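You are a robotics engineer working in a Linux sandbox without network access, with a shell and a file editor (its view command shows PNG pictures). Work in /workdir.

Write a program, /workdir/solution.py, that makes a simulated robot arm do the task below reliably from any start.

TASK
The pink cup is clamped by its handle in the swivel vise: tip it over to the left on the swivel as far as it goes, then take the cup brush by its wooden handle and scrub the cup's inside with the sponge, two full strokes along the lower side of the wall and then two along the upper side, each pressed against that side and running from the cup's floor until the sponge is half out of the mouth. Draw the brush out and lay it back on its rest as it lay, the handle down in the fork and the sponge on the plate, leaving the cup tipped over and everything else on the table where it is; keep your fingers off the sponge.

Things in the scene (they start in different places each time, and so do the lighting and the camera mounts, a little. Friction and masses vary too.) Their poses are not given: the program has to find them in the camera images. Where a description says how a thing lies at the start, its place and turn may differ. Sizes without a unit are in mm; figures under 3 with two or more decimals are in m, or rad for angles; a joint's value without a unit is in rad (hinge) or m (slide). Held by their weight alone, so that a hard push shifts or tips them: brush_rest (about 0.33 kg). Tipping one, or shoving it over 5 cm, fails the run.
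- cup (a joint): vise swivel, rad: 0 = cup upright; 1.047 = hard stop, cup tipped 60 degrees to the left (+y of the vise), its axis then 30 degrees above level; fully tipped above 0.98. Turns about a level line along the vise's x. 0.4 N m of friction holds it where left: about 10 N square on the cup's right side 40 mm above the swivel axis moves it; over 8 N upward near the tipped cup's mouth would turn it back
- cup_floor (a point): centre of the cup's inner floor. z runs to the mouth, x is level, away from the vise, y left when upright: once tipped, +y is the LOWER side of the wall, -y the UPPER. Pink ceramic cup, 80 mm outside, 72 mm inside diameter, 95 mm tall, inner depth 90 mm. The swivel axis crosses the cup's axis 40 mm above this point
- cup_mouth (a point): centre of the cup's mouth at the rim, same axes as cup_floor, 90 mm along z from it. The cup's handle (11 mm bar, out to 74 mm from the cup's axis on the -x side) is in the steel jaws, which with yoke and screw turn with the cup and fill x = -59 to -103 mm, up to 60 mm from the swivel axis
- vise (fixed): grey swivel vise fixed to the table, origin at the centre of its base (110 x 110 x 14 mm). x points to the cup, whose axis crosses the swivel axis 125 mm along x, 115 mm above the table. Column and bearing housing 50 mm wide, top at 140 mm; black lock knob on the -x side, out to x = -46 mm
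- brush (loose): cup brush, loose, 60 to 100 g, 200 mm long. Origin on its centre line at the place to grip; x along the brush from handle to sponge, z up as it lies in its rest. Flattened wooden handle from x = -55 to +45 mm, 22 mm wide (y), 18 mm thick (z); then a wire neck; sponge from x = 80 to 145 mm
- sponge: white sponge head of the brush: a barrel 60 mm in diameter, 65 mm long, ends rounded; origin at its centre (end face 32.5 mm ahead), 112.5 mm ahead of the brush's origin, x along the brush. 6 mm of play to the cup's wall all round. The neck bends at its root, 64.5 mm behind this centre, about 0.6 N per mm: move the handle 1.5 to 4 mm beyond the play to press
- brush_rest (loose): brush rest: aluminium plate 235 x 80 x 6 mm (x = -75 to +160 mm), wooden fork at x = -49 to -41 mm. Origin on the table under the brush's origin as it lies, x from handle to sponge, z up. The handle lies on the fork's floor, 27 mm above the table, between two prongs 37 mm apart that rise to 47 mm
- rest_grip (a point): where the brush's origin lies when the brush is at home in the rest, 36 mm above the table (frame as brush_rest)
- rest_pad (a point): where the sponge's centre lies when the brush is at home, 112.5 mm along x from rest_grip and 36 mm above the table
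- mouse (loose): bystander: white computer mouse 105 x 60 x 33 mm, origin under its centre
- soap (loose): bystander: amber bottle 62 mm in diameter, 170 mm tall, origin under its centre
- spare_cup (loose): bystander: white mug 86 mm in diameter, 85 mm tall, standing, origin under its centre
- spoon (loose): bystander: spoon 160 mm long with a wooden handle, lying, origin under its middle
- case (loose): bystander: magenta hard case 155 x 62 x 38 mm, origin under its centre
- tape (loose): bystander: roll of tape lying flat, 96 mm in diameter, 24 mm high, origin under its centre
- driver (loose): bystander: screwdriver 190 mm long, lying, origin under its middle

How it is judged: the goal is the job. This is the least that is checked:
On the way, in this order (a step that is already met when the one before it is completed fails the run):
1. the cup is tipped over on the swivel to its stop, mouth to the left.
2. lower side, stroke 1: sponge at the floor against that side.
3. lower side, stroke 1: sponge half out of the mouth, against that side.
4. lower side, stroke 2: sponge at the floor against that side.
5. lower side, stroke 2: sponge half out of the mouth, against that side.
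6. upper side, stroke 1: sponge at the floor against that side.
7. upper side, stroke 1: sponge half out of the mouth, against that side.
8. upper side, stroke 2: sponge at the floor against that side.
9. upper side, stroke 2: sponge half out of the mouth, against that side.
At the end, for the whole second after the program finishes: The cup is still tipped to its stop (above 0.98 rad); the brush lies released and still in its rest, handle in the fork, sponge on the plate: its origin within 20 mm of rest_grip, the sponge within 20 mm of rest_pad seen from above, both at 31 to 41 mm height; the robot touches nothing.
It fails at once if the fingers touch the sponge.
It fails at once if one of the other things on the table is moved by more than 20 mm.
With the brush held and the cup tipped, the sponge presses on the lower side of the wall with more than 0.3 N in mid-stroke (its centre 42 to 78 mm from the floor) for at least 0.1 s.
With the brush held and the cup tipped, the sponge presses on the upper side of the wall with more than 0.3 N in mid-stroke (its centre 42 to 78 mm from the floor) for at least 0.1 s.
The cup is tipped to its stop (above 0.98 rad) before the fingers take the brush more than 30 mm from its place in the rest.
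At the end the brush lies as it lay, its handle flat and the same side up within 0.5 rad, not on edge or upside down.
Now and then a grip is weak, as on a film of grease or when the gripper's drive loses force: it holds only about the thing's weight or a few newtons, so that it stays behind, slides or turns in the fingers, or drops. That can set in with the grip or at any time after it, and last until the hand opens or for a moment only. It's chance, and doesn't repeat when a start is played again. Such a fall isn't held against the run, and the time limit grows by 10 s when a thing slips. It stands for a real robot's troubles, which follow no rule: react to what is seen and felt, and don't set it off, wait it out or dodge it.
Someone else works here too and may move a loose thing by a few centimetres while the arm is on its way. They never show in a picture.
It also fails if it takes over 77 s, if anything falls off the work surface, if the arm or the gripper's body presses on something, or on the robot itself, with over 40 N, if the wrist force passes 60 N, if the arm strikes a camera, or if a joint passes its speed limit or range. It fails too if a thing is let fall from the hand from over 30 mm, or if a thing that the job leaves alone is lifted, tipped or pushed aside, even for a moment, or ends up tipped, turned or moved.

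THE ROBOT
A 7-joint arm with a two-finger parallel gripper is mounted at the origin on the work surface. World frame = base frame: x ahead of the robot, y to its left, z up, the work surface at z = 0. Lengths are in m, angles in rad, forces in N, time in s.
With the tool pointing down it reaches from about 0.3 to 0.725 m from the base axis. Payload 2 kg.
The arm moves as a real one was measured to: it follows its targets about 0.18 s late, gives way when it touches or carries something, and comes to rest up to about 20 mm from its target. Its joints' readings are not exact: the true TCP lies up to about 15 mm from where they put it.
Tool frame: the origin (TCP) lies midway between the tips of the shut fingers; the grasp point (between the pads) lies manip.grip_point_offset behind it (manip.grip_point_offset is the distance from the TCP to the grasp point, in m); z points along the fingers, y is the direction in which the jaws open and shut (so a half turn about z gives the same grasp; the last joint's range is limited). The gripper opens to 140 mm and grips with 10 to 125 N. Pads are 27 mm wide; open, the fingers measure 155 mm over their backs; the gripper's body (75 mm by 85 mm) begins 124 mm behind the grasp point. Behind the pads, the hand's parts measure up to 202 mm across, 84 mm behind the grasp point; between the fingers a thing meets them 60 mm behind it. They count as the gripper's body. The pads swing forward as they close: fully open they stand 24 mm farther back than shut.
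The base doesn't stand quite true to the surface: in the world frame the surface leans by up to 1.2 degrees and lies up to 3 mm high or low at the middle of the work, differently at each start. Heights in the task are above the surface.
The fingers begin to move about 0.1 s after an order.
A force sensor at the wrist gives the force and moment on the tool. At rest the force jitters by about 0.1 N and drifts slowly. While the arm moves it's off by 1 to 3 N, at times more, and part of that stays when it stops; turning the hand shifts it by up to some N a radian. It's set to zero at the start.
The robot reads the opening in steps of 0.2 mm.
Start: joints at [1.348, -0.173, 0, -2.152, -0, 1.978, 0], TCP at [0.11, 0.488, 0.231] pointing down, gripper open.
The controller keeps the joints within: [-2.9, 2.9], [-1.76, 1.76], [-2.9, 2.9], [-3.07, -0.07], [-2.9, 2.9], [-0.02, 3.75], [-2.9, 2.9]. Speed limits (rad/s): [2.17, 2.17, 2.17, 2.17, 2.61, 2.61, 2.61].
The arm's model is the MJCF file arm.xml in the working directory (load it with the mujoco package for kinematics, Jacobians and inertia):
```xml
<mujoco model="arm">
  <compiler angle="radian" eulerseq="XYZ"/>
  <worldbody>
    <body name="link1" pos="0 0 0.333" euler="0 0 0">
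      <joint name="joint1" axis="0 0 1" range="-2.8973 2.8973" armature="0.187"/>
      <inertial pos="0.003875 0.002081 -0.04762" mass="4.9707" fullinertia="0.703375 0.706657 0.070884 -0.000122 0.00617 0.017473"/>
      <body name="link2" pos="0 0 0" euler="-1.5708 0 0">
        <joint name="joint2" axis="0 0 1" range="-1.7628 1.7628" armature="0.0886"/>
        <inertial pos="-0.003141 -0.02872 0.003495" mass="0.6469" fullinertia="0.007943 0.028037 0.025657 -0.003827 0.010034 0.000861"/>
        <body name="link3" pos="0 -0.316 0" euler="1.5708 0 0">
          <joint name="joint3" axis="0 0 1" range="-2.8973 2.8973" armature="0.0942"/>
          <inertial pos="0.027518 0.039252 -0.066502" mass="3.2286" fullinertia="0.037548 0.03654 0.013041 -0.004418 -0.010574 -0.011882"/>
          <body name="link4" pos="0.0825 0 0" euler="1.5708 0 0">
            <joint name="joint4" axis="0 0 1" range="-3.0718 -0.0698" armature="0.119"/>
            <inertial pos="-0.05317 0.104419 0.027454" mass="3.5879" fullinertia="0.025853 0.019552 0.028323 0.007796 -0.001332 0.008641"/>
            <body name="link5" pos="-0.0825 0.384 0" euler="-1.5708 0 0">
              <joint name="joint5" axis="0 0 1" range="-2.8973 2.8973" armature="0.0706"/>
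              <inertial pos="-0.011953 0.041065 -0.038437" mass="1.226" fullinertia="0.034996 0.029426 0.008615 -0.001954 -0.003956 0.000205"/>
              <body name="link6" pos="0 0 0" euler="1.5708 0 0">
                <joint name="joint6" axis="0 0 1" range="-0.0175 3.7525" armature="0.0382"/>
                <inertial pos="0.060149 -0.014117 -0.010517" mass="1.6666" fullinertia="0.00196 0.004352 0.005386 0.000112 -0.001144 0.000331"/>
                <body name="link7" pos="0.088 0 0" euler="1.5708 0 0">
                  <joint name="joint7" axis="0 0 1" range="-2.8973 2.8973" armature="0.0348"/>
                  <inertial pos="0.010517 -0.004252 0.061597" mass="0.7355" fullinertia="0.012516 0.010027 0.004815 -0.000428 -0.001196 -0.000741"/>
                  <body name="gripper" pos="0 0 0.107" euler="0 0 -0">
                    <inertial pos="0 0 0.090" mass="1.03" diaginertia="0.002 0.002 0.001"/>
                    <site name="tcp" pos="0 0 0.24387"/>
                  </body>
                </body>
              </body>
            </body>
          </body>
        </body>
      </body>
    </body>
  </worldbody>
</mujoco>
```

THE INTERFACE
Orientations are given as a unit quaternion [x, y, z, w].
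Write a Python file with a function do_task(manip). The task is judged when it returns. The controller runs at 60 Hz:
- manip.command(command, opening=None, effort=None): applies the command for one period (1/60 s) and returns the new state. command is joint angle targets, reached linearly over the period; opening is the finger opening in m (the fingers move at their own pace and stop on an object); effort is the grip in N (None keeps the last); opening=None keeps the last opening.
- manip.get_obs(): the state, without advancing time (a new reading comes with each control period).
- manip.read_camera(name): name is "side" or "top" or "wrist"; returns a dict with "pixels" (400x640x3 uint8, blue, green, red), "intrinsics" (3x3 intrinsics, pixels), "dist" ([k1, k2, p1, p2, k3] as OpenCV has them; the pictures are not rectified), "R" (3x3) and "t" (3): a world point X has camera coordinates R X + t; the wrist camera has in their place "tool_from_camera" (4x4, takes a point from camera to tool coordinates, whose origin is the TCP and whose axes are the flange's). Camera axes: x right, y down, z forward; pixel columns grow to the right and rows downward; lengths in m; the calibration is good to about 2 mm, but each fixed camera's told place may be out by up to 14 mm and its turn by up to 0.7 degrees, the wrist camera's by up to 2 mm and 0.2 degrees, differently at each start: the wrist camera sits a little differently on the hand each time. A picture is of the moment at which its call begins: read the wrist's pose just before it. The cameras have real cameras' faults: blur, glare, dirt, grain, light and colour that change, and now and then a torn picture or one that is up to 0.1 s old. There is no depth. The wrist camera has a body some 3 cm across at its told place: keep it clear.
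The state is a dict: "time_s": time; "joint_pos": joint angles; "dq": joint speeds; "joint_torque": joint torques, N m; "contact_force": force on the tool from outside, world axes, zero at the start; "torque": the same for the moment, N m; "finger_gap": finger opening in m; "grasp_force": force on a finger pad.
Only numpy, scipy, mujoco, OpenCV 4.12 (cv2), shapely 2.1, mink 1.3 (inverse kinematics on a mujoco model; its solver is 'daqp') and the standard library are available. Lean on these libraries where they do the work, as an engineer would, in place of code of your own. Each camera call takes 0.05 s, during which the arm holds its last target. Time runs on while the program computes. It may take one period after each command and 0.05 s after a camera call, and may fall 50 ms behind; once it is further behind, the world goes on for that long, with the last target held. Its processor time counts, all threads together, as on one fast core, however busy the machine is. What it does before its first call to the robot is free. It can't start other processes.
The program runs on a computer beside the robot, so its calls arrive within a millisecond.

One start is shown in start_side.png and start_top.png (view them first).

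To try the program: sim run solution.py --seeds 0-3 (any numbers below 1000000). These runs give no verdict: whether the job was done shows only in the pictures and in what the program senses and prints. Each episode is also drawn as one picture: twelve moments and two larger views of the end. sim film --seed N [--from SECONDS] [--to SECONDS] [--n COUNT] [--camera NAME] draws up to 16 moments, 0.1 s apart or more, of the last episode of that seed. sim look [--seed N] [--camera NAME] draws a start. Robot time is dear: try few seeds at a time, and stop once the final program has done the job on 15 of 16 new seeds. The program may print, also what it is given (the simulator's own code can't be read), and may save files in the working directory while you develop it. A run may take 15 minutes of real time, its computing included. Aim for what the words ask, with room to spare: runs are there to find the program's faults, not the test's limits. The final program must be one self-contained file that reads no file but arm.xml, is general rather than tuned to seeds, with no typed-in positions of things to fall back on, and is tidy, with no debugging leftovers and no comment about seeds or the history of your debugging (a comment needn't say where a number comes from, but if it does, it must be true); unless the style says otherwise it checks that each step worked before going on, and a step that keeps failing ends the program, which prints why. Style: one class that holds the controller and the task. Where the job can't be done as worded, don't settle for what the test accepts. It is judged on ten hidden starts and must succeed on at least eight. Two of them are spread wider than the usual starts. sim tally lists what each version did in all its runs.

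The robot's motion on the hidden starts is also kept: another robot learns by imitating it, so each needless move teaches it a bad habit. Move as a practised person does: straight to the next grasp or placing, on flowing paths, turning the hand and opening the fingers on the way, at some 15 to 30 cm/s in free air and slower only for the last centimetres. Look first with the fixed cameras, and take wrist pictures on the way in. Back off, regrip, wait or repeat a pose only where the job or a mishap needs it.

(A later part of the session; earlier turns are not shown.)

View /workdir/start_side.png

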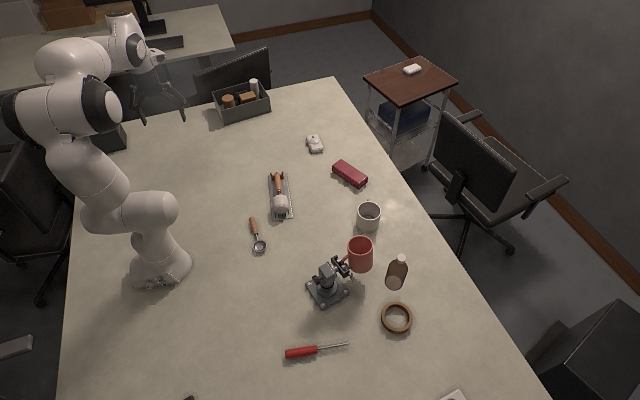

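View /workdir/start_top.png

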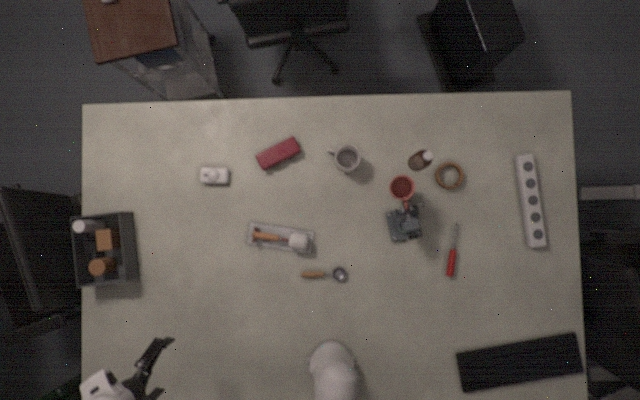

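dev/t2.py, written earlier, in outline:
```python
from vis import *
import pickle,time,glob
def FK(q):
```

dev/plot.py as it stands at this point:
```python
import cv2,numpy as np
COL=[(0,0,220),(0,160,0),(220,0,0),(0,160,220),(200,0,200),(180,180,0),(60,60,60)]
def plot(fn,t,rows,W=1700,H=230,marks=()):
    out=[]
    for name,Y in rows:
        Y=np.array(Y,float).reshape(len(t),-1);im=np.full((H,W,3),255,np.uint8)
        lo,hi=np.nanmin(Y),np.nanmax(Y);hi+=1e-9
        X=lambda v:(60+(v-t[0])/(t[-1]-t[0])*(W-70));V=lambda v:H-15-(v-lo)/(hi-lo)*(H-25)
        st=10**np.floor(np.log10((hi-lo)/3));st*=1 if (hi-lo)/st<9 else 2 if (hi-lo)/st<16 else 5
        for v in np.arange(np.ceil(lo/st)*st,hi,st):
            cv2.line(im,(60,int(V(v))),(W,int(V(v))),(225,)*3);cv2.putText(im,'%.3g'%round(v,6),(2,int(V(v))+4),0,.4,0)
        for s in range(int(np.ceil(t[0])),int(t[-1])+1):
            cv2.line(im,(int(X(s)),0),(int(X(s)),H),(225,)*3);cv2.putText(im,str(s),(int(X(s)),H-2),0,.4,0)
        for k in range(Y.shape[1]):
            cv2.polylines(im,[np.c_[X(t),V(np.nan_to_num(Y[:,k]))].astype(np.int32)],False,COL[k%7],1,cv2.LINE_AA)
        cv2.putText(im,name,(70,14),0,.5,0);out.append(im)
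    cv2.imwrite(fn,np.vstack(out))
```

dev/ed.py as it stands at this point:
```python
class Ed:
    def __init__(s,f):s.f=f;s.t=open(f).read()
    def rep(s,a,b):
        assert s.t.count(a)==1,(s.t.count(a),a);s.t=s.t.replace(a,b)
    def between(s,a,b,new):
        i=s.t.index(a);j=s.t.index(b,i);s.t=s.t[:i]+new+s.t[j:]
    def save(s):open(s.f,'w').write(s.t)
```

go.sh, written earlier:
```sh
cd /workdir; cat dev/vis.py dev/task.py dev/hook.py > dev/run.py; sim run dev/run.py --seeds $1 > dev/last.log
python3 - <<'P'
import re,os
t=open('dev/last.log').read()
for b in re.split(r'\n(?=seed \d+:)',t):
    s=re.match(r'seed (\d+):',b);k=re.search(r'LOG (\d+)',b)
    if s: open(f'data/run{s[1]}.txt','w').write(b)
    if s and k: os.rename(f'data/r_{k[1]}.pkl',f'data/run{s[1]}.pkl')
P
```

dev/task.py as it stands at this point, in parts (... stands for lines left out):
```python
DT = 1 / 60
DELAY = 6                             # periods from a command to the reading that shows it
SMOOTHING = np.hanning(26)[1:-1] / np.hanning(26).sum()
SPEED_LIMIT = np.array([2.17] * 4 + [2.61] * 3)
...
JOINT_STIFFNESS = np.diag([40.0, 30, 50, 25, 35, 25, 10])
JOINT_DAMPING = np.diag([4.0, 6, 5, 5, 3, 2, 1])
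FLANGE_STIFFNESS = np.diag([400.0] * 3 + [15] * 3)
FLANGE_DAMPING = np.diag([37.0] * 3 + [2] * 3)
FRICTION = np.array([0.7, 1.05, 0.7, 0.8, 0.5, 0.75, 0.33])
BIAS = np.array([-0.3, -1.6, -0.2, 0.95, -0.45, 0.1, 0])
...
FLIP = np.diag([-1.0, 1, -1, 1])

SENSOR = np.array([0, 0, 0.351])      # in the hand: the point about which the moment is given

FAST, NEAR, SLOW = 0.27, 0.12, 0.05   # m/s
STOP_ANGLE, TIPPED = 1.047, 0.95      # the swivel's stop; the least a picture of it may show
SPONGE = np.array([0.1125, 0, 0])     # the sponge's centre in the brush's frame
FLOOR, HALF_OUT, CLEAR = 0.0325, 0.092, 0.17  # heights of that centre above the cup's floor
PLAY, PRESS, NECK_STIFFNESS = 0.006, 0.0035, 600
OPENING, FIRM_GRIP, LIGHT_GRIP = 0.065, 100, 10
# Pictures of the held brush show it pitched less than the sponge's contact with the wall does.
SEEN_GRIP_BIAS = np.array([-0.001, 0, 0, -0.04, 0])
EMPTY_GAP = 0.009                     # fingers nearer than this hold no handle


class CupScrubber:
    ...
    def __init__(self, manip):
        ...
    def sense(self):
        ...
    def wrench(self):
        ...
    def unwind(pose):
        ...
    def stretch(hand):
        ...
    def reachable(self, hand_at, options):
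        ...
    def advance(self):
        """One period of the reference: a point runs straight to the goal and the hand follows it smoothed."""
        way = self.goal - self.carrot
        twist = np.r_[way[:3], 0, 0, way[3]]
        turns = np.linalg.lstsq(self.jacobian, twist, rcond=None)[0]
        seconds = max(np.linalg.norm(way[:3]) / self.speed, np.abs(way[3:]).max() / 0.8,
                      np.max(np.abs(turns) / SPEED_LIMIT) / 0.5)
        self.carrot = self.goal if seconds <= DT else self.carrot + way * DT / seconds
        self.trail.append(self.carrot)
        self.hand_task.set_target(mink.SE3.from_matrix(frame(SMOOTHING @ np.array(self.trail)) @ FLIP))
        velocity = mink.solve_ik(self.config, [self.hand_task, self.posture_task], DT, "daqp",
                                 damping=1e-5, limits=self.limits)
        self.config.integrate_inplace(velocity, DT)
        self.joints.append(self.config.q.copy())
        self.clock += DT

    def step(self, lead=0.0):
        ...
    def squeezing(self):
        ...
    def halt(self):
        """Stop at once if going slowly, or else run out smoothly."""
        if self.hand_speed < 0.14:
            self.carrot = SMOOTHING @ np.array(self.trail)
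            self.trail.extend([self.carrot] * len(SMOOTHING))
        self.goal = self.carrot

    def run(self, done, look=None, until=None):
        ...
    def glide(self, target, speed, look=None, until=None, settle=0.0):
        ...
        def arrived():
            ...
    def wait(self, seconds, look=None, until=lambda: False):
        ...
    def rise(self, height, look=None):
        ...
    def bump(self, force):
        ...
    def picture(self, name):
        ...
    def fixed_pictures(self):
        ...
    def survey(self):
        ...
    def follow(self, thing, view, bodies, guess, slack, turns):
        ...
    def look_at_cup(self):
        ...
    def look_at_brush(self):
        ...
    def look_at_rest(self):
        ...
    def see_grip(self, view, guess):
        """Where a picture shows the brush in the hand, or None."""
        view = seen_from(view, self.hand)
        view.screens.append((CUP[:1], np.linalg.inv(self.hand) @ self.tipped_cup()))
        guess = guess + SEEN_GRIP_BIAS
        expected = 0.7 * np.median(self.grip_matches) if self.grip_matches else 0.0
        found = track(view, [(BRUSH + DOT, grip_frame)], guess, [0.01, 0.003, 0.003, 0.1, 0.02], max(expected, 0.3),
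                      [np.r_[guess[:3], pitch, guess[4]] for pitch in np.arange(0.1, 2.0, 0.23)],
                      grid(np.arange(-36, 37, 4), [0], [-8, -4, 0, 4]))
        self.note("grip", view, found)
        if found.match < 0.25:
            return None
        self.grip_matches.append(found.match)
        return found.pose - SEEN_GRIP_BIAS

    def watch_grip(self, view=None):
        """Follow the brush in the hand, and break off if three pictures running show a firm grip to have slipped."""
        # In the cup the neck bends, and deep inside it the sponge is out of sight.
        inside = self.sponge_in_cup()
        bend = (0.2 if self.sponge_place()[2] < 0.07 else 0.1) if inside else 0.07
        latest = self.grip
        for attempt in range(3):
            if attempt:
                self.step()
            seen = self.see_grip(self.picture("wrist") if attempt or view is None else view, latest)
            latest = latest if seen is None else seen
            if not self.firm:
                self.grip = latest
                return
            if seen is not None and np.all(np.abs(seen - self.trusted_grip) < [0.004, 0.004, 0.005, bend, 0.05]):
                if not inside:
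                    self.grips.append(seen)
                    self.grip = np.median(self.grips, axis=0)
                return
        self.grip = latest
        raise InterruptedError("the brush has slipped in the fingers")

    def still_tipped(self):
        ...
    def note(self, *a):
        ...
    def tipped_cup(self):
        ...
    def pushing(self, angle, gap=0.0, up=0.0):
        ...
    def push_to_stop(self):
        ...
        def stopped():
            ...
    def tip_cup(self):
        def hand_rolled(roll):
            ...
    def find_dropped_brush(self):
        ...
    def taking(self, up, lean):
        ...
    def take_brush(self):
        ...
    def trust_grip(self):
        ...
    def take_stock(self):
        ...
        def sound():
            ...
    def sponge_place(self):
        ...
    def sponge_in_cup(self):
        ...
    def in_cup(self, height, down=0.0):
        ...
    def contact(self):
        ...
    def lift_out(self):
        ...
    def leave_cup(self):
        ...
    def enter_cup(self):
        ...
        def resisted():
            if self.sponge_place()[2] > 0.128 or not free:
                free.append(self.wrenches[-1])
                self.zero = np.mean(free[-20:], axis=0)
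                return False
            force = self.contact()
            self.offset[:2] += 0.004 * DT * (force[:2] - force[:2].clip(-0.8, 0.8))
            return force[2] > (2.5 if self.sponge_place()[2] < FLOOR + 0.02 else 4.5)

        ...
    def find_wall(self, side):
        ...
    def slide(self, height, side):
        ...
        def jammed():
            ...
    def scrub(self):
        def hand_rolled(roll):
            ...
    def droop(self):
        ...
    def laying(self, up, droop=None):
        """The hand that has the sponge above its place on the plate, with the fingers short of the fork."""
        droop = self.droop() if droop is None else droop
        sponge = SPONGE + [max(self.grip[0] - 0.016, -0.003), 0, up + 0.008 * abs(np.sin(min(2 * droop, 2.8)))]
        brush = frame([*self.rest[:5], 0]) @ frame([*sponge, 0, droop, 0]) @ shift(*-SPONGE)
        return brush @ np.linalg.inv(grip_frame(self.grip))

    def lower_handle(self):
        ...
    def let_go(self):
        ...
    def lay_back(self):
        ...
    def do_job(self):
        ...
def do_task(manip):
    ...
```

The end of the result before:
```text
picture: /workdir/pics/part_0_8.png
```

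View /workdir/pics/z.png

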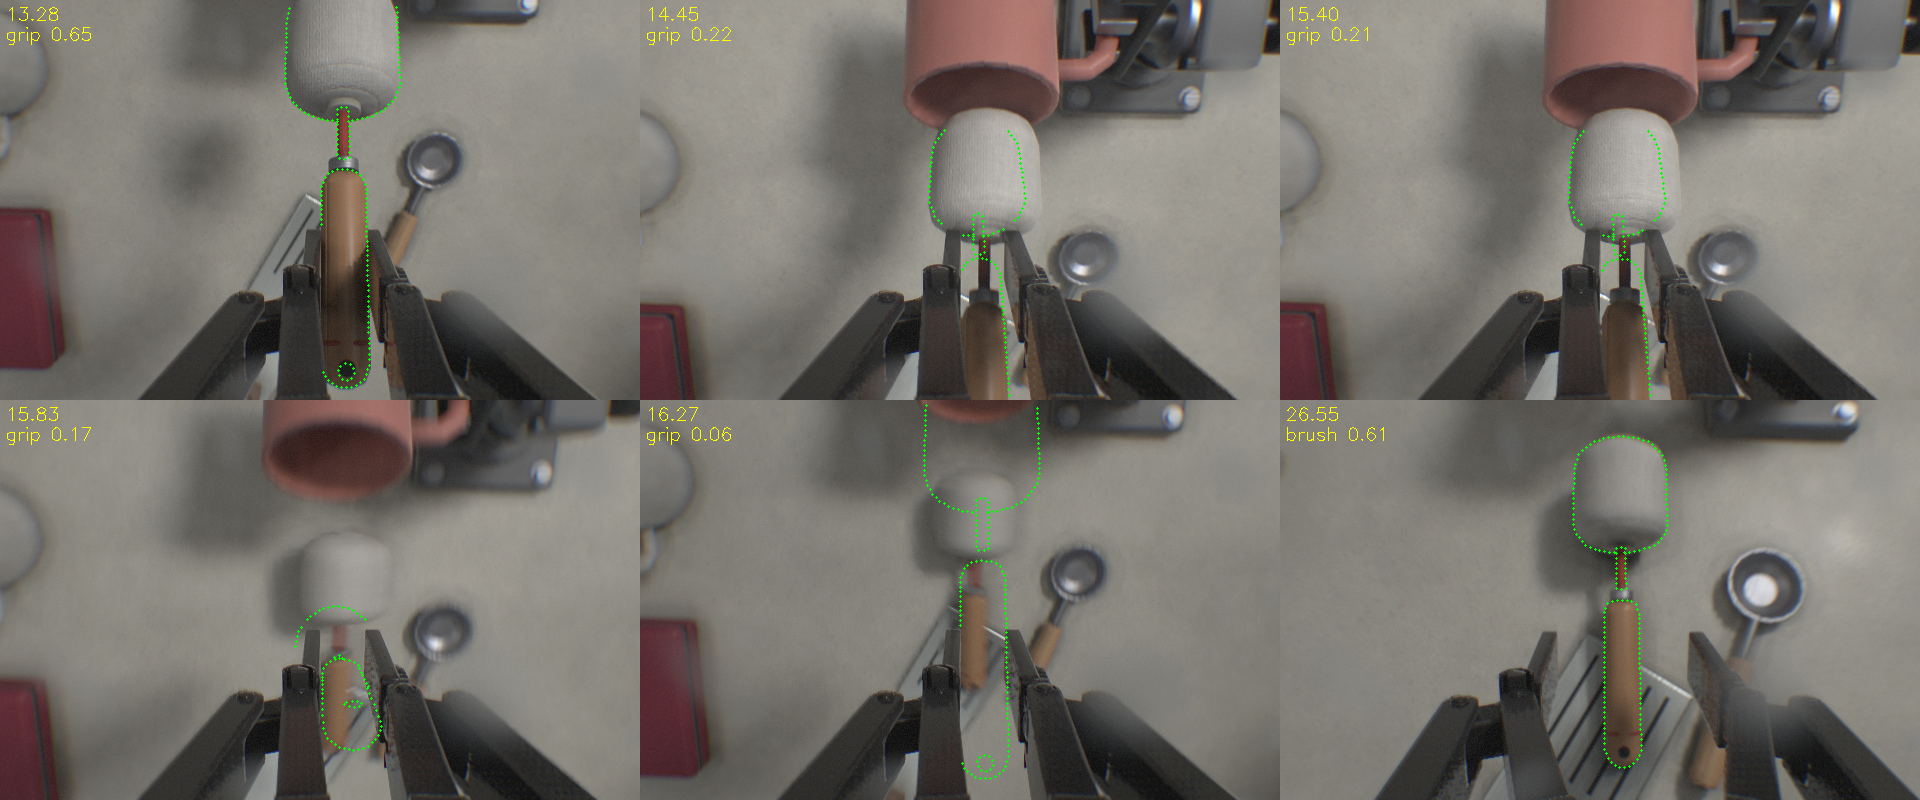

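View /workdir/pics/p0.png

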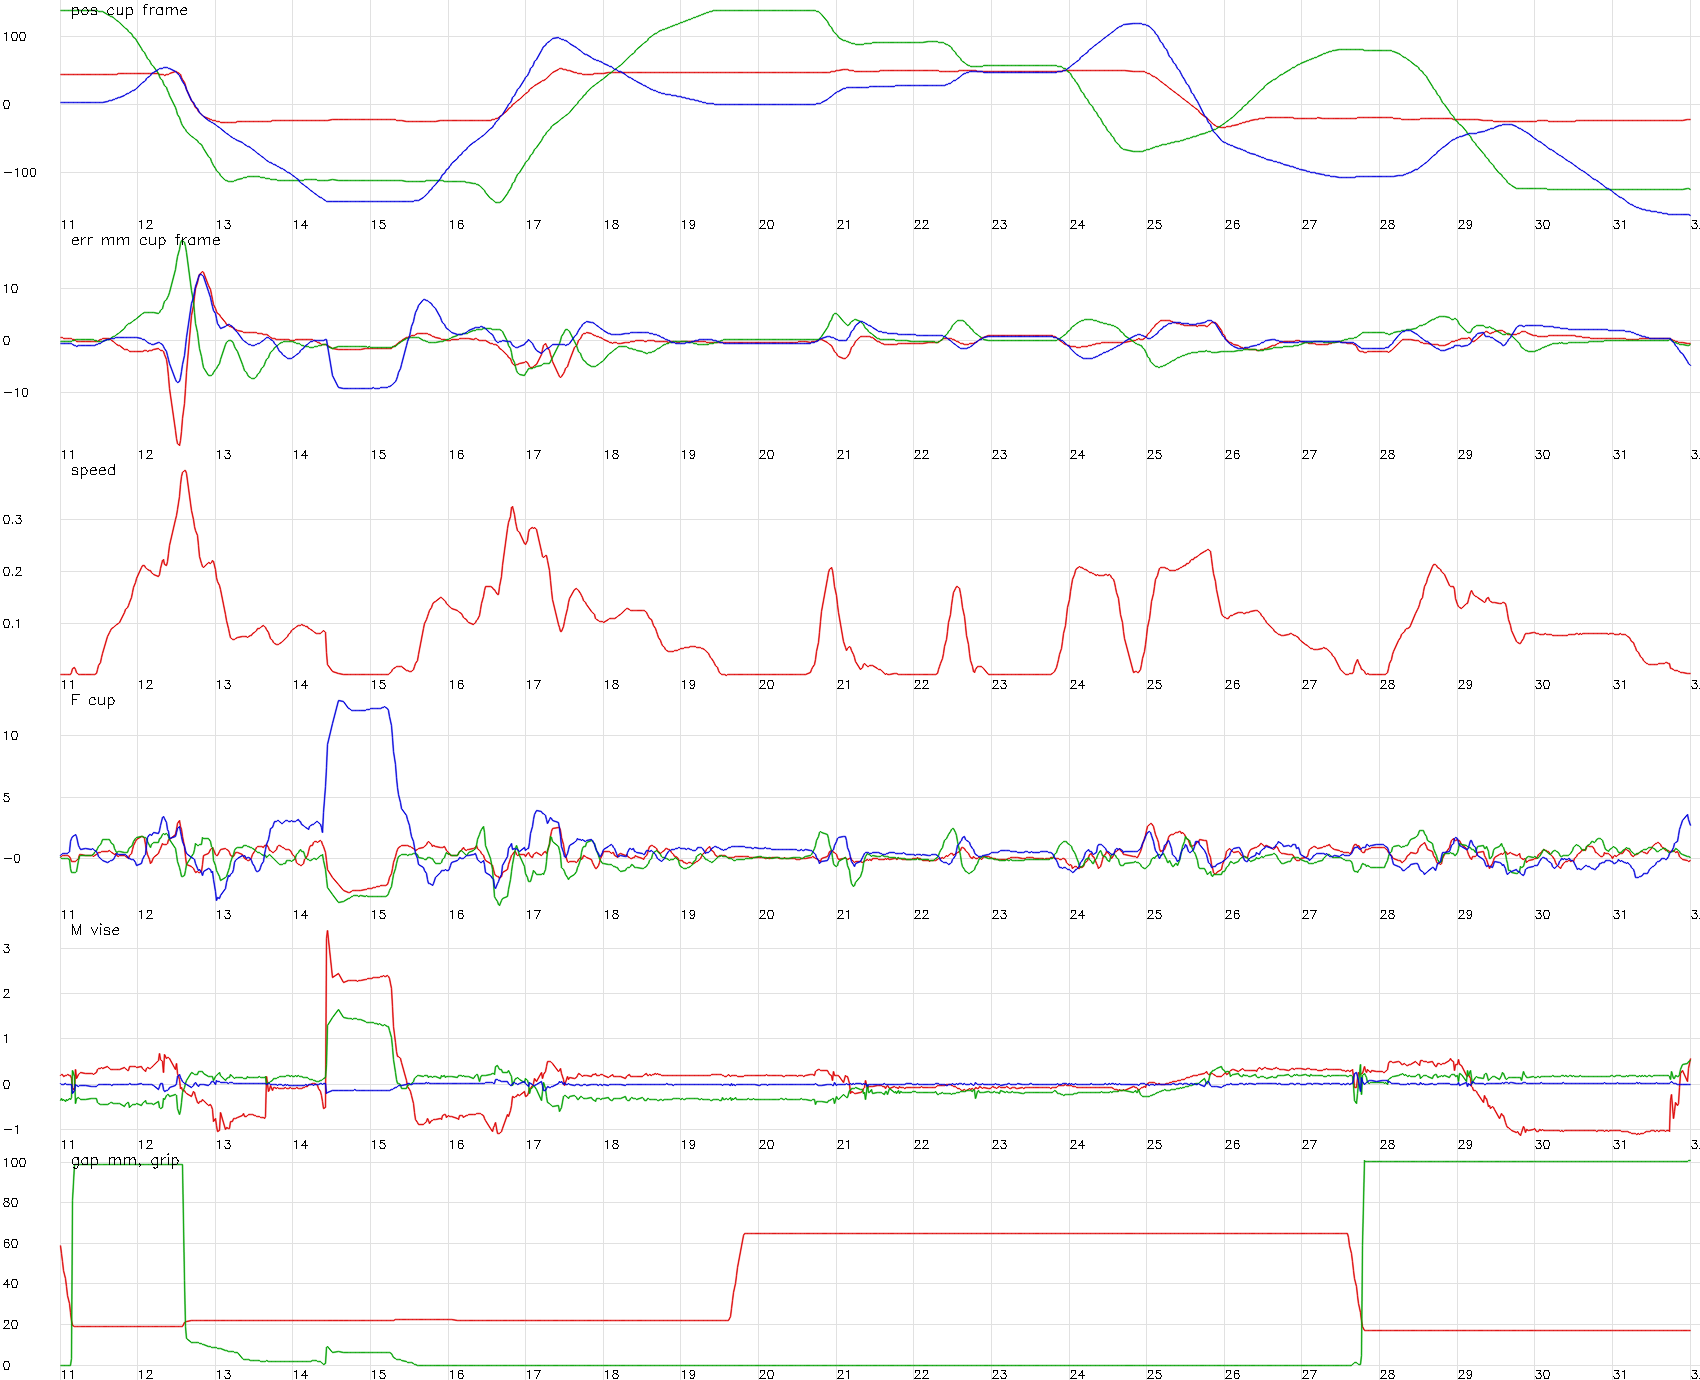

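```bash
cd /workdir; cat > dev/aj.py <<'E'
import sys,pickle
from t2 import *
from plot import plot
L=pickle.load(open(f'data/run{sys.argv[1]}.pkl','rb'));a,b=map(float,sys.argv[2:4]);S=[x for x in L['steps'] if a<=x[2]['time_s']<=b]
t=np.array([o['time_s'] for _,_,o in S]);R=np.array([r for _,r,_ in S]);C=np.array([c for c,_,_ in S])
plot('pics/p1.png',t,[('ref',R),('dref',np.gradient(R,t,axis=0)),('dq',[o['dq'] for _,_,o in S]),('cmd-ref',C-R),('dt',np.r_[0,np.diff(t)])])
E
python3 dev/aj.py 8 11 15
```

View /workdir/pics/p1.png

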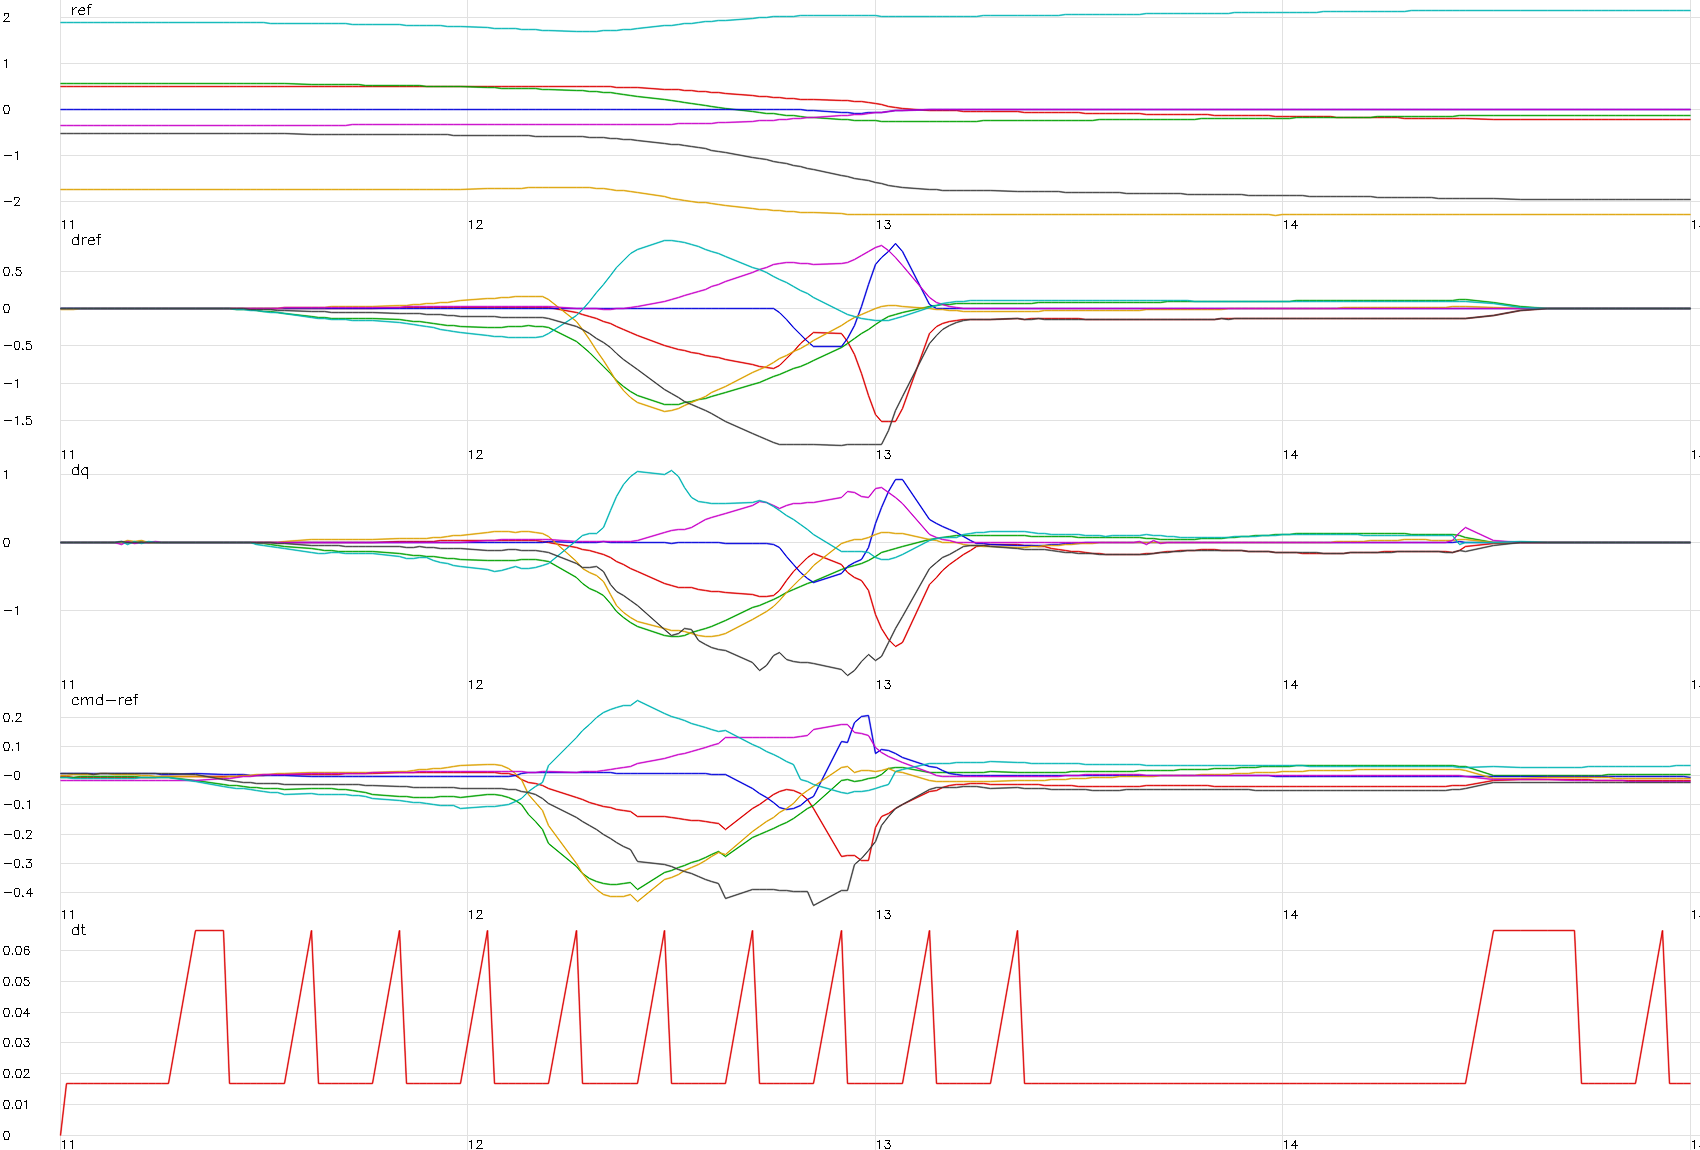

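```bash
cd /workdir; cat > dev/a6.py <<'E'
import pickle,re,sys
from t2 import *
np.set_printoptions(precision=2)
FL=np.diag([-1,1,-1,1.])
for s in sys.argv[1:]:
    L=pickle.load(open(f'data/run{s}.pkl','rb'));N=L['notes']
    P=[n for n in N if n[1].startswith('pass')]
    if len(P)<7: continue
    cup=P[0][2]['cup'];tr=P[0][2]['grip'];C=cup_frame(np.r_[cup[:6],1.047]);O=[o for _,_,o in L['steps']];t=np.array([o['time_s'] for o in O])
    H=np.array([FK(o['joint_pos'])@FL for o in O]);p=np.array([apply(np.linalg.inv(C)@T@grip_frame(tr),np.array([.1125,0,0])) for T in H])+[0,0,.04]
    tf=[n[0] for n in N if n[1].startswith('floor')][-1];z=np.flatnonzero((t<tf)&(p[:,2]>.128))[-20:];M=np.array([o['torque'] for o in O])@C[:3,:3];F=np.array([o['contact_force'] for o in O])@C[:3,:3]
    z2=(t<tf)&(t>tf-3)&(p[:,2]<.1)&(p[:,2]>.05)
    M0=M[z].mean(0);r=C[:3,:3].T@H[z[-1]][:3,:3]@(apply(grip_frame(tr),np.array([.1125,0,0]))-[0,0,.351]);out=[];ys=[]
    for n in P:
        m=(t>n[0]-.9)&(t<n[0])&(p[:,2]>.048)&(p[:,2]<.08);out.append((M[m].mean(0)-M0)[0]/-r[2]);ys.append(p[m,1].mean()*1e3)
    print(s,'r',r,'N from moment',np.array(out),'y',np.array(ys),'free',((M[z2].mean(0)-M0)[0]/-r[2]).round(2),F[z2].mean(0)-F[z].mean(0))
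E
python3 dev/a6.py 1 2 3 4 6 7 8
cat > dev/a7.py <<'E'
import pickle,sys,time
from t2 import *
FL=np.diag([-1,1,-1,1.]);rng=np.random.default_rng(0)
for s in (3,8):
  L=pickle.load(open(f'data/run{s}.pkl','rb'));N=[n for n in L['notes'] if n[1]=='grip' and n[2]['match']>.45][::4]
  cup=[n[2]['cup'] for n in L['notes'] if 'cup' in n[2]][-1]
  for d in ([.008,0,0,0,0],[.017,0,0,0,0],[-.017,0,0,0,0],[.03,0,0,0,0],[0,0,0,.15,0],[0,0,0,.4,0],[0,0,.008,0,0]):
    ok=[];ra=[];tt=[]
    for n in N:
        _,o,sh=L['pics'][n[2]['pic']];sh=dict(sh,pixels=cv2.imdecode(sh['pixels'],1));t0=time.time();T=FK(o['joint_pos']);v=make_view(sh,T);H=T@FL;v.screens=[(finger_model(19),H),(CUP[:1],cup_frame(np.r_[cup[:6],1.047]))];v=seen_from(v,H)
        g=n[2]['pose']+d;B=[(BRUSH+DOT,grip_frame)];sl=[0.01,0.003,0.003,0.1,0.02]
        ra.append(fit(v,B,g,sl,[10,4,3]).match/n[2]['match']);t0=time.time()
        f=track(v,B,g,sl,.8*n[2]['match'],[np.r_[g[:3],p,g[4]] for p in np.arange(.1,2,.23)],grid(np.arange(-40,41,4),[0],np.arange(-20,21,4)));tt.append(time.time()-t0)
        ok.append(np.all(np.abs(f.pose-n[2]['pose'])<[.003,.003,.004,.07,.03]))
    print(s,d,np.mean(ok).round(2),np.percentile(ra,[0,50,100]).round(2),round(max(tt),3))
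E
OMP_NUM_THREADS=1 python3 dev/a7.py
```

```text
1 r [ 0.    0.29 -0.28] N from moment [-2.21 -0.97 -2.62  2.47  1.35  4.55  1.58] y [  5.57   5.34   5.97  -9.43 -11.77 -11.34 -12.5 ] free -0.1 [-0.02 -0.07  0.24]
2 r [-0.    0.3  -0.26] N from moment [-2.88 -0.96 -3.57  1.73  0.86  4.03  1.16] y [  2.88   2.69   3.62 -11.88 -14.16 -13.75 -15.23] free -0.19 [ 0.07 -0.68  0.11]
3 r [-0.    0.3  -0.27] N from moment [-2.56 -1.1  -3.62  0.92  0.64  3.39  1.1   3.55  0.9 ] y [  5.38   5.37   6.41  -8.76 -10.71 -10.91 -12.32 -11.13 -11.69] free -0.1 [ 0.31  0.52 -0.02]
4 r [-0.    0.32 -0.21] N from moment [-2.49 -0.39 -3.21  2.94  0.44  5.42  0.52] y [ 8.08  7.34  8.81 -6.71 -8.49 -8.62 -9.  ] free -0.17 [ 0.22  0.25 -0.17]
6 r [-0.    0.29 -0.28] N from moment [-2.52 -1.24 -3.06  1.85  1.16  3.44  1.26] y [ 8.39  8.14  9.02 -6.5  -8.27 -8.   -8.53] free -0.04 [ 0.37  0.5  -0.  ]
7 r [-0.    0.29 -0.28] N from moment [-2.55 -1.16 -2.73  3.26  1.72  5.15  1.9 ] y [  4.42   3.85   4.64 -11.87 -13.73 -13.64 -14.24] free -0.06 [ 0.26 -0.74  0.31]
8 r [ 0.    0.32 -0.25] N from moment [-2.52 -0.56 -3.29  3.49  0.93  4.25  0.75] y [ 9.74  9.36 10.56 -5.93 -7.86 -6.57 -7.02] free -0.04 [ 0.22  0.71 -0.07]
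3 [0.008, 0, 0, 0, 0] 0.33 [0.51 0.57 0.64] 0.04
3 [0.017, 0, 0, 0, 0] 0.5 [0.38 0.41 0.48] 0.043
3 [-0.017, 0, 0, 0, 0] 0.0 [0.36 0.44 0.53] 0.027
3 [0.03, 0, 0, 0, 0] 0.5 [0.17 0.2  0.31] 0.028
3 [0, 0, 0, 0.15, 0] 0.92 [0.88 0.97 1.05] 0.006
3 [0, 0, 0, 0.4, 0] 0.17 [0.27 0.44 0.51] 0.028
3 [0, 0, 0.008, 0, 0] 0.92 [0.89 0.94 1.  ] 0.006
8 [0.008, 0, 0, 0, 0] 0.2 [0.41 0.54 0.63] 0.028
8 [0.017, 0, 0, 0, 0] 0.2 [0.3  0.37 0.44] 0.027
8 [-0.017, 0, 0, 0, 0] 0.0 [0.32 0.39 0.54] 0.028
8 [0.03, 0, 0, 0, 0] 0.0 [0.19 0.24 0.27] 0.028
8 [0, 0, 0, 0.15, 0] 0.9 [0.8  0.97 1.07] 0.006
8 [0, 0, 0, 0.4, 0] 0.0 [0.28 0.44 0.81] 0.028
8 [0, 0, 0.008, 0, 0] 0.7 [0.83 0.89 1.01] 0.006
```

```bash
cd /workdir; cat > dev/a7.py <<'E'
import pickle,sys,time
from t2 import *
FL=np.diag([-1,1,-1,1.]);rng=np.random.default_rng(0)
for s in (3,8):
  L=pickle.load(open(f'data/run{s}.pkl','rb'));N=[n for n in L['notes'] if n[1]=='grip' and n[2]['match']>.45][::4]
  cup=[n[2]['cup'] for n in L['notes'] if 'cup' in n[2]][-1]
  for sl_,dp,dz in ((.008,0,0),(.017,0,0),(-.017,0,0),(.035,0,0),(0,-.15,0),(0,-.4,0),(.01,-.3,0),(0,0,.008)):
    ok=[];ra=[];tt=[];bad=[]
    for n in N:
        _,o,sh=L['pics'][n[2]['pic']];sh=dict(sh,pixels=cv2.imdecode(sh['pixels'],1));t0=time.time();T=FK(o['joint_pos']);v=make_view(sh,T);H=T@FL;v.screens=[(finger_model(19),H),(CUP[:1],cup_frame(np.r_[cup[:6],1.047]))];v=seen_from(v,H)
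        p=n[2]['pose'];g=p+[sl_*np.cos(p[3]),0,-sl_*np.sin(p[3])+dz,dp,0];B=[(BRUSH+DOT,grip_frame)];sl=[0.01,0.003,0.006,0.15,0.02]
        t0=time.time()
        f=track(v,B,g,sl,.8*n[2]['match'],varied(g,3,(-.2,0,.2,.4,.65,.9,1.2)),np.outer(np.arange(-.06,.0451,.003),grip_frame(g)[:3,0]));tt.append(time.time()-t0)
        ok.append(np.all(np.abs(f.pose-p)<[.003,.003,.004,.07,.03]))
        if not ok[-1]:bad.append(np.r_[(f.pose-p)[[0,2,3]],f.match/n[2]['match']].round(3).tolist())
    print(s,sl_,dp,dz,np.mean(ok).round(2),round(max(tt),3),bad[:3])
E
OMP_NUM_THREADS=1 python3 dev/a7.py
```

```text
3 0.008 0 0 1.0 0.023 []
3 0.017 0 0 1.0 0.021 []
3 -0.017 0 0 0.92 0.022 [[-0.001, -0.004, -0.082, 0.754]]
3 0.035 0 0 1.0 0.021 []
3 0 -0.15 0 1.0 0.006 []
3 0 -0.4 0 1.0 0.022 []
3 0.01 -0.3 0 1.0 0.022 []
3 0 0 0.008 1.0 0.006 []
8 0.008 0 0 0.9 0.022 [[-0.002, 0.002, -0.076, 0.646]]
8 0.017 0 0 0.9 0.021 [[-0.002, 0.002, -0.076, 0.649]]
8 -0.017 0 0 1.0 0.022 []
8 0.035 0 0 0.7 0.021 [[-0.002, 0.002, -0.076, 0.647], [0.033, -0.014, 0.001, 0.429], [0.03, -0.014, -0.0, 0.426]]
8 0 -0.15 0 0.9 0.021 [[-0.001, -0.004, -0.032, 1.056]]
8 0 -0.4 0 0.7 0.022 [[-0.003, -0.007, -0.074, 0.966], [-0.003, -0.005, -0.051, 0.854], [-0.003, -0.006, -0.066, 0.863]]
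8 0.01 -0.3 0 1.0 0.022 []
8 0 0 0.008 1.0 0.007 []
```

```bash
cd /workdir; PYTHONPATH=dev python3 - <<'E'
from ed import Ed
t=Ed('dev/task.py')
t.between('''        expected = 0.7 * np.median''','''        self.note("grip"''','''        expected = 0.78 * np.median(self.grip_matches) if self.grip_matches else 0.0
        slides = np.outer(np.arange(-0.06, 0.046, 0.003), grip_frame(guess)[:3, 0])
        found = track(view, [(BRUSH + DOT, grip_frame)], guess, [0.01, 0.003, 0.004, 0.12, 0.02], max(expected, 0.38),
                      varied(guess, 3, (-0.4, -0.2, 0, 0.2, 0.4, 0.65, 0.9, 1.2)), slides)
''')
t.rep("if found.match < 0.25:\n            return None\n        self.grip_matches","if found.match < 0.27:\n            return None\n        self.grip_matches")
t.rep('''        """Follow the brush in the hand, and break off if three pictures running show a firm grip to have slipped."""''','''        """Follow the brush in the hand, and break off if a firm grip has slipped: at once if the handle
        has slid back towards where the fingers would meet the sponge, or else on the third picture."""''')
t.rep('''                return
        self.grip = latest
''','''                return
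            if latest[0] < self.trusted_grip[0] - 0.009:
                break
        self.grip = latest
''')
t.rep('''        twist = np.r_[way[:3], 0, 0, way[3]]
        turns = np.linalg.lstsq(self.jacobian, twist, rcond=None)[0]
        seconds = max(np.linalg.norm(way[:3]) / self.speed, np.abs(way[3:]).max() / 0.8,
                      np.max(np.abs(turns) / SPEED_LIMIT) / 0.5)''','''        turn = Rotation.from_matrix(frame(self.goal)[:3, :3] @ frame(self.carrot)[:3, :3].T).as_rotvec()
        joint_way = np.linalg.lstsq(self.jacobian, np.r_[way[:3], turn], rcond=None)[0]
        seconds = max(np.linalg.norm(way[:3]) / self.speed, np.linalg.norm(way[3:]) / 0.7,
                      np.max(np.abs(joint_way) / SPEED_LIMIT) / 0.45)''')
t.between('''        """Stop at once if going slowly''','''    def run(''','''        """Stop where the hand is if it is going slowly, or else let it run out smoothly."""
        self.goal = self.carrot
        if self.hand_speed < 0.14:
            self.carrot = SMOOTHING @ np.array(self.trail)
            self.trail.extend([self.carrot] * len(SMOOTHING))
            self.goal, self.speed = self.unwind(pose_of(self.hand)), SLOW

''')
t.rep('''PLAY, PRESS, NECK_STIFFNESS = 0.006, 0.0035, 600''','''PLAY = 0.005                          # to the wall, less what the sponge's tilt takes up as the neck bends
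PRESS, NECK_STIFFNESS = 0.0033, 600''')
t.rep('''self.in_cup(0.12), 0.08, self.watch_grip, resisted)
                       or self.glide(lambda: self.in_cup(FLOOR + 0.011), 0.08, until=resisted)''','''self.in_cup(FLOOR + 0.011), 0.08, self.watch_grip, resisted)''')
t.rep("return force[2] > (2.5 if self.sponge_place()[2] < FLOOR + 0.02 else 4.5)","return force[2] > (2.5 if self.sponge_place()[2] < FLOOR + 0.02 else 3.5)")
t.rep("max(self.grip[0] - 0.016, -0.003)","max(self.grip[0] - 0.018, -0.004)")
t.save()
E
cat > dev/inj.sh <<'E'
cd /workdir; echo "$2" > dev/inj.txt; bash dev/go.sh $1; head -2 dev/last.log;  sed -n '/INJECT/,$p' dev/last.log | cut -c1-130 | awk -v n=${3:-25} 'NR<=n || !/ (cup|brush|grip|rest|tip) \[/'
E
bash dev/inj.sh 9 "dict(at='wall',after=1.2,gap=.0217,f=.8,grease=1)" 45;  bash dev/inj.sh 10 "dict(at='gripped',after=1.0,gap=.02175,f=.45,grease=1,move={'wall':np.array([-.025,.03,0,-.15,0,0])})" 40
```

```text
seed 9: ran (58.58 s, 0.38 s of it while the program computed)
  peaks (forces smoothed over 0.04 s; joint_speed as a share of its limit): {'wrist_N': 21.39, 'joint_speed': 0.47}
    INJECT 18.3917 {'at': 'wall', 'after': 1.2, 'gap': 0.0217, 'f': 0.8, 'grease': 1}
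    18.44 grip [-0.002  -0.0006  0.0127  0.2277  0.0014] m0.55 s75 v0.03
    18.44 pass 0.092 [-0.02 -0.99 -0.5 ] [-0.      0.0002  0.0023] 0.0905
    19.44 grip [-0.0024 -0.0008  0.0109  0.2643  0.0008] m0.58 s57 v0.04
    19.44 pass 0.033 [-0.03 -0.8   0.51] [-0.0001  0.0012  0.0023] 0.0345
    20.46 grip [-0.0026 -0.0007  0.012   0.2149  0.0011] m0.51 s85 v0.04
    20.46 pass 0.092 [-0.01 -0.19  0.02] [-0.0001  0.0027  0.0023] 0.0906
    21.48 grip [-0.0026 -0.0009  0.0105  0.2453  0.0009] m0.58 s58 v0.04
    21.48 pass 0.033 [-0.04 -0.29  0.21] [-0.0002  0.0041  0.0023] 0.0340
    22.48 grip [-0.0029 -0.0007  0.0117  0.1903  0.0013] m0.50 s83 v0.04
    22.48 pass 0.092 [-0.02 -0.69  0.31] [-0.0002  0.0052  0.0023] 0.0901
    23.49 grip [-0.0031 -0.0009  0.0096  0.2196  0.    ] m0.61 s60 v0.04
    23.49 pass 0.033 [-0.05 -0.46  0.31] [-0.0003  0.0064  0.0023] 0.0342
    24.51 grip [-0.003  -0.0008  0.0115  0.1699  0.0016] m0.50 s83 v0.04
    24.51 pass 0.092 [-0.02  0.08 -0.18] [-0.0004  0.0081  0.0023] 0.0906
    25.52 grip [-0.0032 -0.0009  0.009   0.2002 -0.0006] m0.62 s61 v0.04
    25.52 pass 0.033 [-0.05 -0.62  0.42] [-0.0005  0.0093  0.0023] 0.0340
    26.54 grip [-0.0032 -0.0008  0.0114  0.1512  0.0019] m0.50 s84 v0.04
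    26.54 pass 0.092 [-0.02 -0.25  0.02] [-0.0005  0.0107  0.0023] 0.0906
    27.56 grip [-0.0036 -0.0009  0.0087  0.1752 -0.0011] m0.62 s59 v0.04
    27.56 pass 0.033 [-0.05 -0.36  0.25] [-0.0006  0.0121  0.0023] 0.0340
    28.56 grip [-0.0038 -0.0008  0.0105  0.113   0.0018] m0.52 s86 v0.04
    28.62 grip [-0.004  -0.0008  0.0101  0.1065  0.0018] m0.51 s86 v0.02
    28.69 grip [-0.0039 -0.0008  0.0101  0.1089  0.0019] m0.51 s86 v0.00
    At 28.7 s the brush has slipped in the fingers.
    28.76 grip [-0.0039 -0.0008  0.0101  0.1099  0.002 ] m0.51 s87 v0.00
    28.98 grip [-0.0039 -0.0008  0.01    0.1083  0.0022] m0.51 s86 v0.00
    29.46 grip [-0.0037 -0.0008  0.0105  0.139   0.0016] m0.51 s87 v0.06
    29.68 grip [-0.0035 -0.0008  0.0107  0.1284  0.0018] m0.48 s82 v0.06
    29.89 grip [-0.0027 -0.0008  0.0091  0.2776  0.0022] m0.47 s79 v0.13
    30.11 grip [-0.0169 -0.0009  0.0133  1.1763  0.0015] m0.15 s23 v0.07
    30.32 grip [-0.0144 -0.0007  0.0118  1.2542 -0.004 ] m0.21 s31 v0.00
    30.54 grip [ 0.0076 -0.      0.0036  1.1251 -0.0043] m0.31 s47 v0.00
    30.61 grip [ 0.0059 -0.0001  0.0005  1.1179 -0.0039] m0.39 s60 v0.00
    30.68 grip [ 0.0048 -0.0002 -0.0018  1.1083 -0.0035] m0.41 s63 v0.01
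    At 30.7 s the brush has slipped in the fingers.
    30.76 grip [ 0.0038 -0.0001 -0.0039  1.1021 -0.0038] m0.41 s62 v0.03
    30.98 grip [ 0.0028 -0.0002 -0.006   1.1004 -0.0036] m0.43 s66 v0.06
    31.19 grip [ 0.0025 -0.0002 -0.0066  1.0978 -0.004 ] m0.41 s63 v0.03
    31.41 grip [ 0.002  -0.0002 -0.0079  1.0933 -0.0033] m0.45 s68 v0.13
    31.62 grip [ 0.0018 -0.0003 -0.0084  1.0918 -0.0022] m0.47 s71 v0.13
    31.84 grip [ 0.0017 -0.0003 -0.0084  1.091  -0.0027] m0.48 s73 v0.11
    32.06 grip [ 0.0015 -0.0005 -0.0083  1.0994 -0.0018] m0.49 s74 v0.10
    32.27 grip [-0.0003 -0.0005 -0.0094  1.155  -0.0015] m0.50 s72 v0.10
    32.49 grip [-0.0025 -0.0006 -0.0103  1.2304 -0.0007] m0.51 s66 v0.10
    37.73 lies [ 0.0025 -0.0001  0.    ] [ 0.115   0.0022 -0.    ]
    39.94 lies [0.0002 0.0021 0.    ] [ 0.1126  0.005  -0.    ]
    At 39.9 s the fingers did not get a firm hold of the handle.
    40.73 gripped
    45.21 floor 0.0014 [ 0.         -0.00003604  0.        ]
    46.19 wall [ 0.         -0.00071969  0.00135443]
    47.48 pass 0.092 [ 0.02 -1.   -0.41] [0.     0.0001 0.0014] 0.0905
    48.92 pass 0.033 [-0.03  2.64  0.9 ] [-0.      0.0006  0.0014] 0.0345
    49.98 pass 0.092 [-0.01  2.39 -1.07] [-0.0001  0.001   0.0014] 0.0903
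    51.01 pass 0.033 [-0.02  2.11  0.9 ] [-0.0001  0.0011  0.0014] 0.0343
    52.08 pass 0.092 [-0.04  1.48 -0.63] [-0.0002  0.0007  0.0014] 0.0903
    57.02 lies [0.005  0.0022 0.    ] [ 0.1174 -0.0009  0.    ]
    Done.
    LOG 1799222255939873
seed 9 drawn, picture: /workdir/pics/film_34_9.png
1 run
seed 10: ran (32.22 s, 0.26 s of it while the program computed)
  peaks (forces smoothed over 0.04 s; joint_speed as a share of its limit): {'wrist_N': 22.86, 'joint_speed': 0.47}
    INJECT 13.025 {'at': 'gripped', 'after': 1.0, 'gap': 0.02175, 'f': 0.45, 'grease': 1, 'move': {'wall': array([-0.025,  0.03 , 
    13.16 grip [-0.0003  0.001   0.0162  0.4884  0.0084] m0.59 s95 v0.24
    13.38 grip [-0.0001  0.0009  0.0167  0.4903  0.0118] m0.57 s96 v0.27
    13.59 grip [-0.0002  0.0009  0.0165  0.4917  0.0122] m0.58 s95 v0.25
    13.81 grip [-0.0015  0.0012  0.0152  0.8963  0.0067] m0.28 s46 v0.27
    13.88 grip [-0.0007  0.0018  0.0153  1.0922  0.0041] m0.19 s27 v0.27
    13.94 grip [-0.0029  0.0008  0.0176  1.3304  0.0059] m0.13 s15 v0.27
    At 13.9 s the brush has slipped in the fingers.
    14.03 grip [-0.002   0.0015  0.0134  1.3119  0.0035] m0.10 s12 v0.24
    14.24 grip [-0.004   0.0017  0.0153  0.874   0.0075] m0.04 s7 v0.12
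    14.46 grip [-0.0106  0.0008  0.0244  1.5479  0.0001] m0.17 s16 v0.00
    14.68 grip [ 0.0023 -0.0005  0.008   1.3006  0.0053] m0.11 s14 v0.11
    14.89 grip [-0.0022 -0.0018  0.0166  0.9323  0.0155] m0.11 s17 v0.17
    15.11 grip [-0.0014 -0.0016  0.016   0.899   0.0097] m0.03 s4 v0.23
    15.32 grip [-0.0026 -0.0018  0.0158  0.8892  0.0117] m0.03 s4 v0.23
    15.54 grip [-0.0022 -0.0015  0.016   0.9096  0.0112] m0.02 s2 v0.27
    15.76 grip [-0.0022 -0.0017  0.0159  0.9188  0.0099] m0.03 s5 v0.27
    15.76 rest [ 0.4738  0.2621  0.0401 -1.6356 -0.0009  0.0037] m0.14 s14 v0.27
    15.97 grip [-0.0018 -0.0018  0.0159  0.9026  0.0116] m0.06 s9 v0.17
    15.97 rest [ 0.475   0.262   0.0387 -1.6776 -0.0009  0.0037] m0.26 s15 v0.17
    16.19 grip [0.0014 0.0016 0.015  0.9264 0.0171] m0.11 s19 v0.12
    16.19 rest [ 0.4785  0.2612  0.0373 -1.6789 -0.0009  0.0037] m0.81 s57 v0.12
    16.41 grip [0.0008 0.0018 0.0145 0.9032 0.006 ] m0.13 s21 v0.12
    16.41 rest [ 0.4778  0.2614  0.0355 -1.6757 -0.0009  0.0037] m0.81 s64 v0.12
    19.68 brush [ 0.4756  0.2632  0.0327 -1.6616  0.003   0.0009  0.0003  0.0006  0.0468] m0.18 s96 v0.00
    19.89 brush [ 0.4756  0.2631  0.0335 -1.6609  0.0062 -0.0017  0.0011  0.0016  0.0379] m0.17 s113 v0.00
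    20.11 brush [ 0.4756  0.2631  0.0338 -1.6612  0.0063 -0.0018  0.001   0.0021  0.0337] m0.17 s111 v0.00
    20.32 brush [ 0.4756  0.2631  0.034  -1.6611  0.0059 -0.0018  0.0007  0.0024  0.0308] m0.18 s112 v0.00
    20.46 lies [-0.0047 -0.0001  0.0004] [ 0.1078 -0.0002 -0.0002]
    20.54 brush [ 0.477   0.2673  0.0373 -1.6172  0.0083 -0.0001] m0.15 s27 v0.00
    20.76 brush [ 0.4772  0.2669  0.0385 -1.617   0.007  -0.0001] m0.14 s24 v0.12
    20.98 brush [ 0.4371  0.3019  0.0442 -1.6517  0.0013 -0.0001] m0.31 s37 v0.11
    21.19 brush [ 0.437   0.2983  0.0495 -1.6535 -0.0032 -0.0001] m0.30 s38 v0.02
    21.64 brush [ 0.4342  0.2994  0.0517 -1.6154 -0.0035 -0.0001] m0.09 s15 v0.12
    21.86 brush [ 0.4328  0.3011  0.051  -1.627  -0.0032 -0.0001] m0.08 s14 v0.07
    22.07 brush [ 0.4324  0.3002  0.0466 -1.6305 -0.0002 -0.0001] m0.12 s20 v0.08
    22.29 brush [ 0.4359  0.2988  0.0486 -1.6689 -0.0025 -0.0001] m0.10 s16 v0.07
    22.51 brush [ 0.4355  0.2981  0.0489 -1.6693 -0.0033 -0.0001] m0.09 s15 v0.05
    At 23.0 s the way down to the handle was not clear.
    22.98 brush [ 0.4769  0.3508  0.0446 -1.6647  0.0002 -0.0001] m0.14 s17 v0.11
    At 24.5 s the way down to the handle was not clear.
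    At 26.1 s the way down to the handle was not clear.
    At 27.7 s the way down to the handle was not clear.
    At 29.2 s the way down to the handle was not clear.
    At 30.8 s the way down to the handle was not clear.
    Stopped: the brush keeps slipping or will not lie in its rest
    LOG 1799222314109542
seed 10 drawn, picture: /workdir/pics/film_35_10.png
1 run
```

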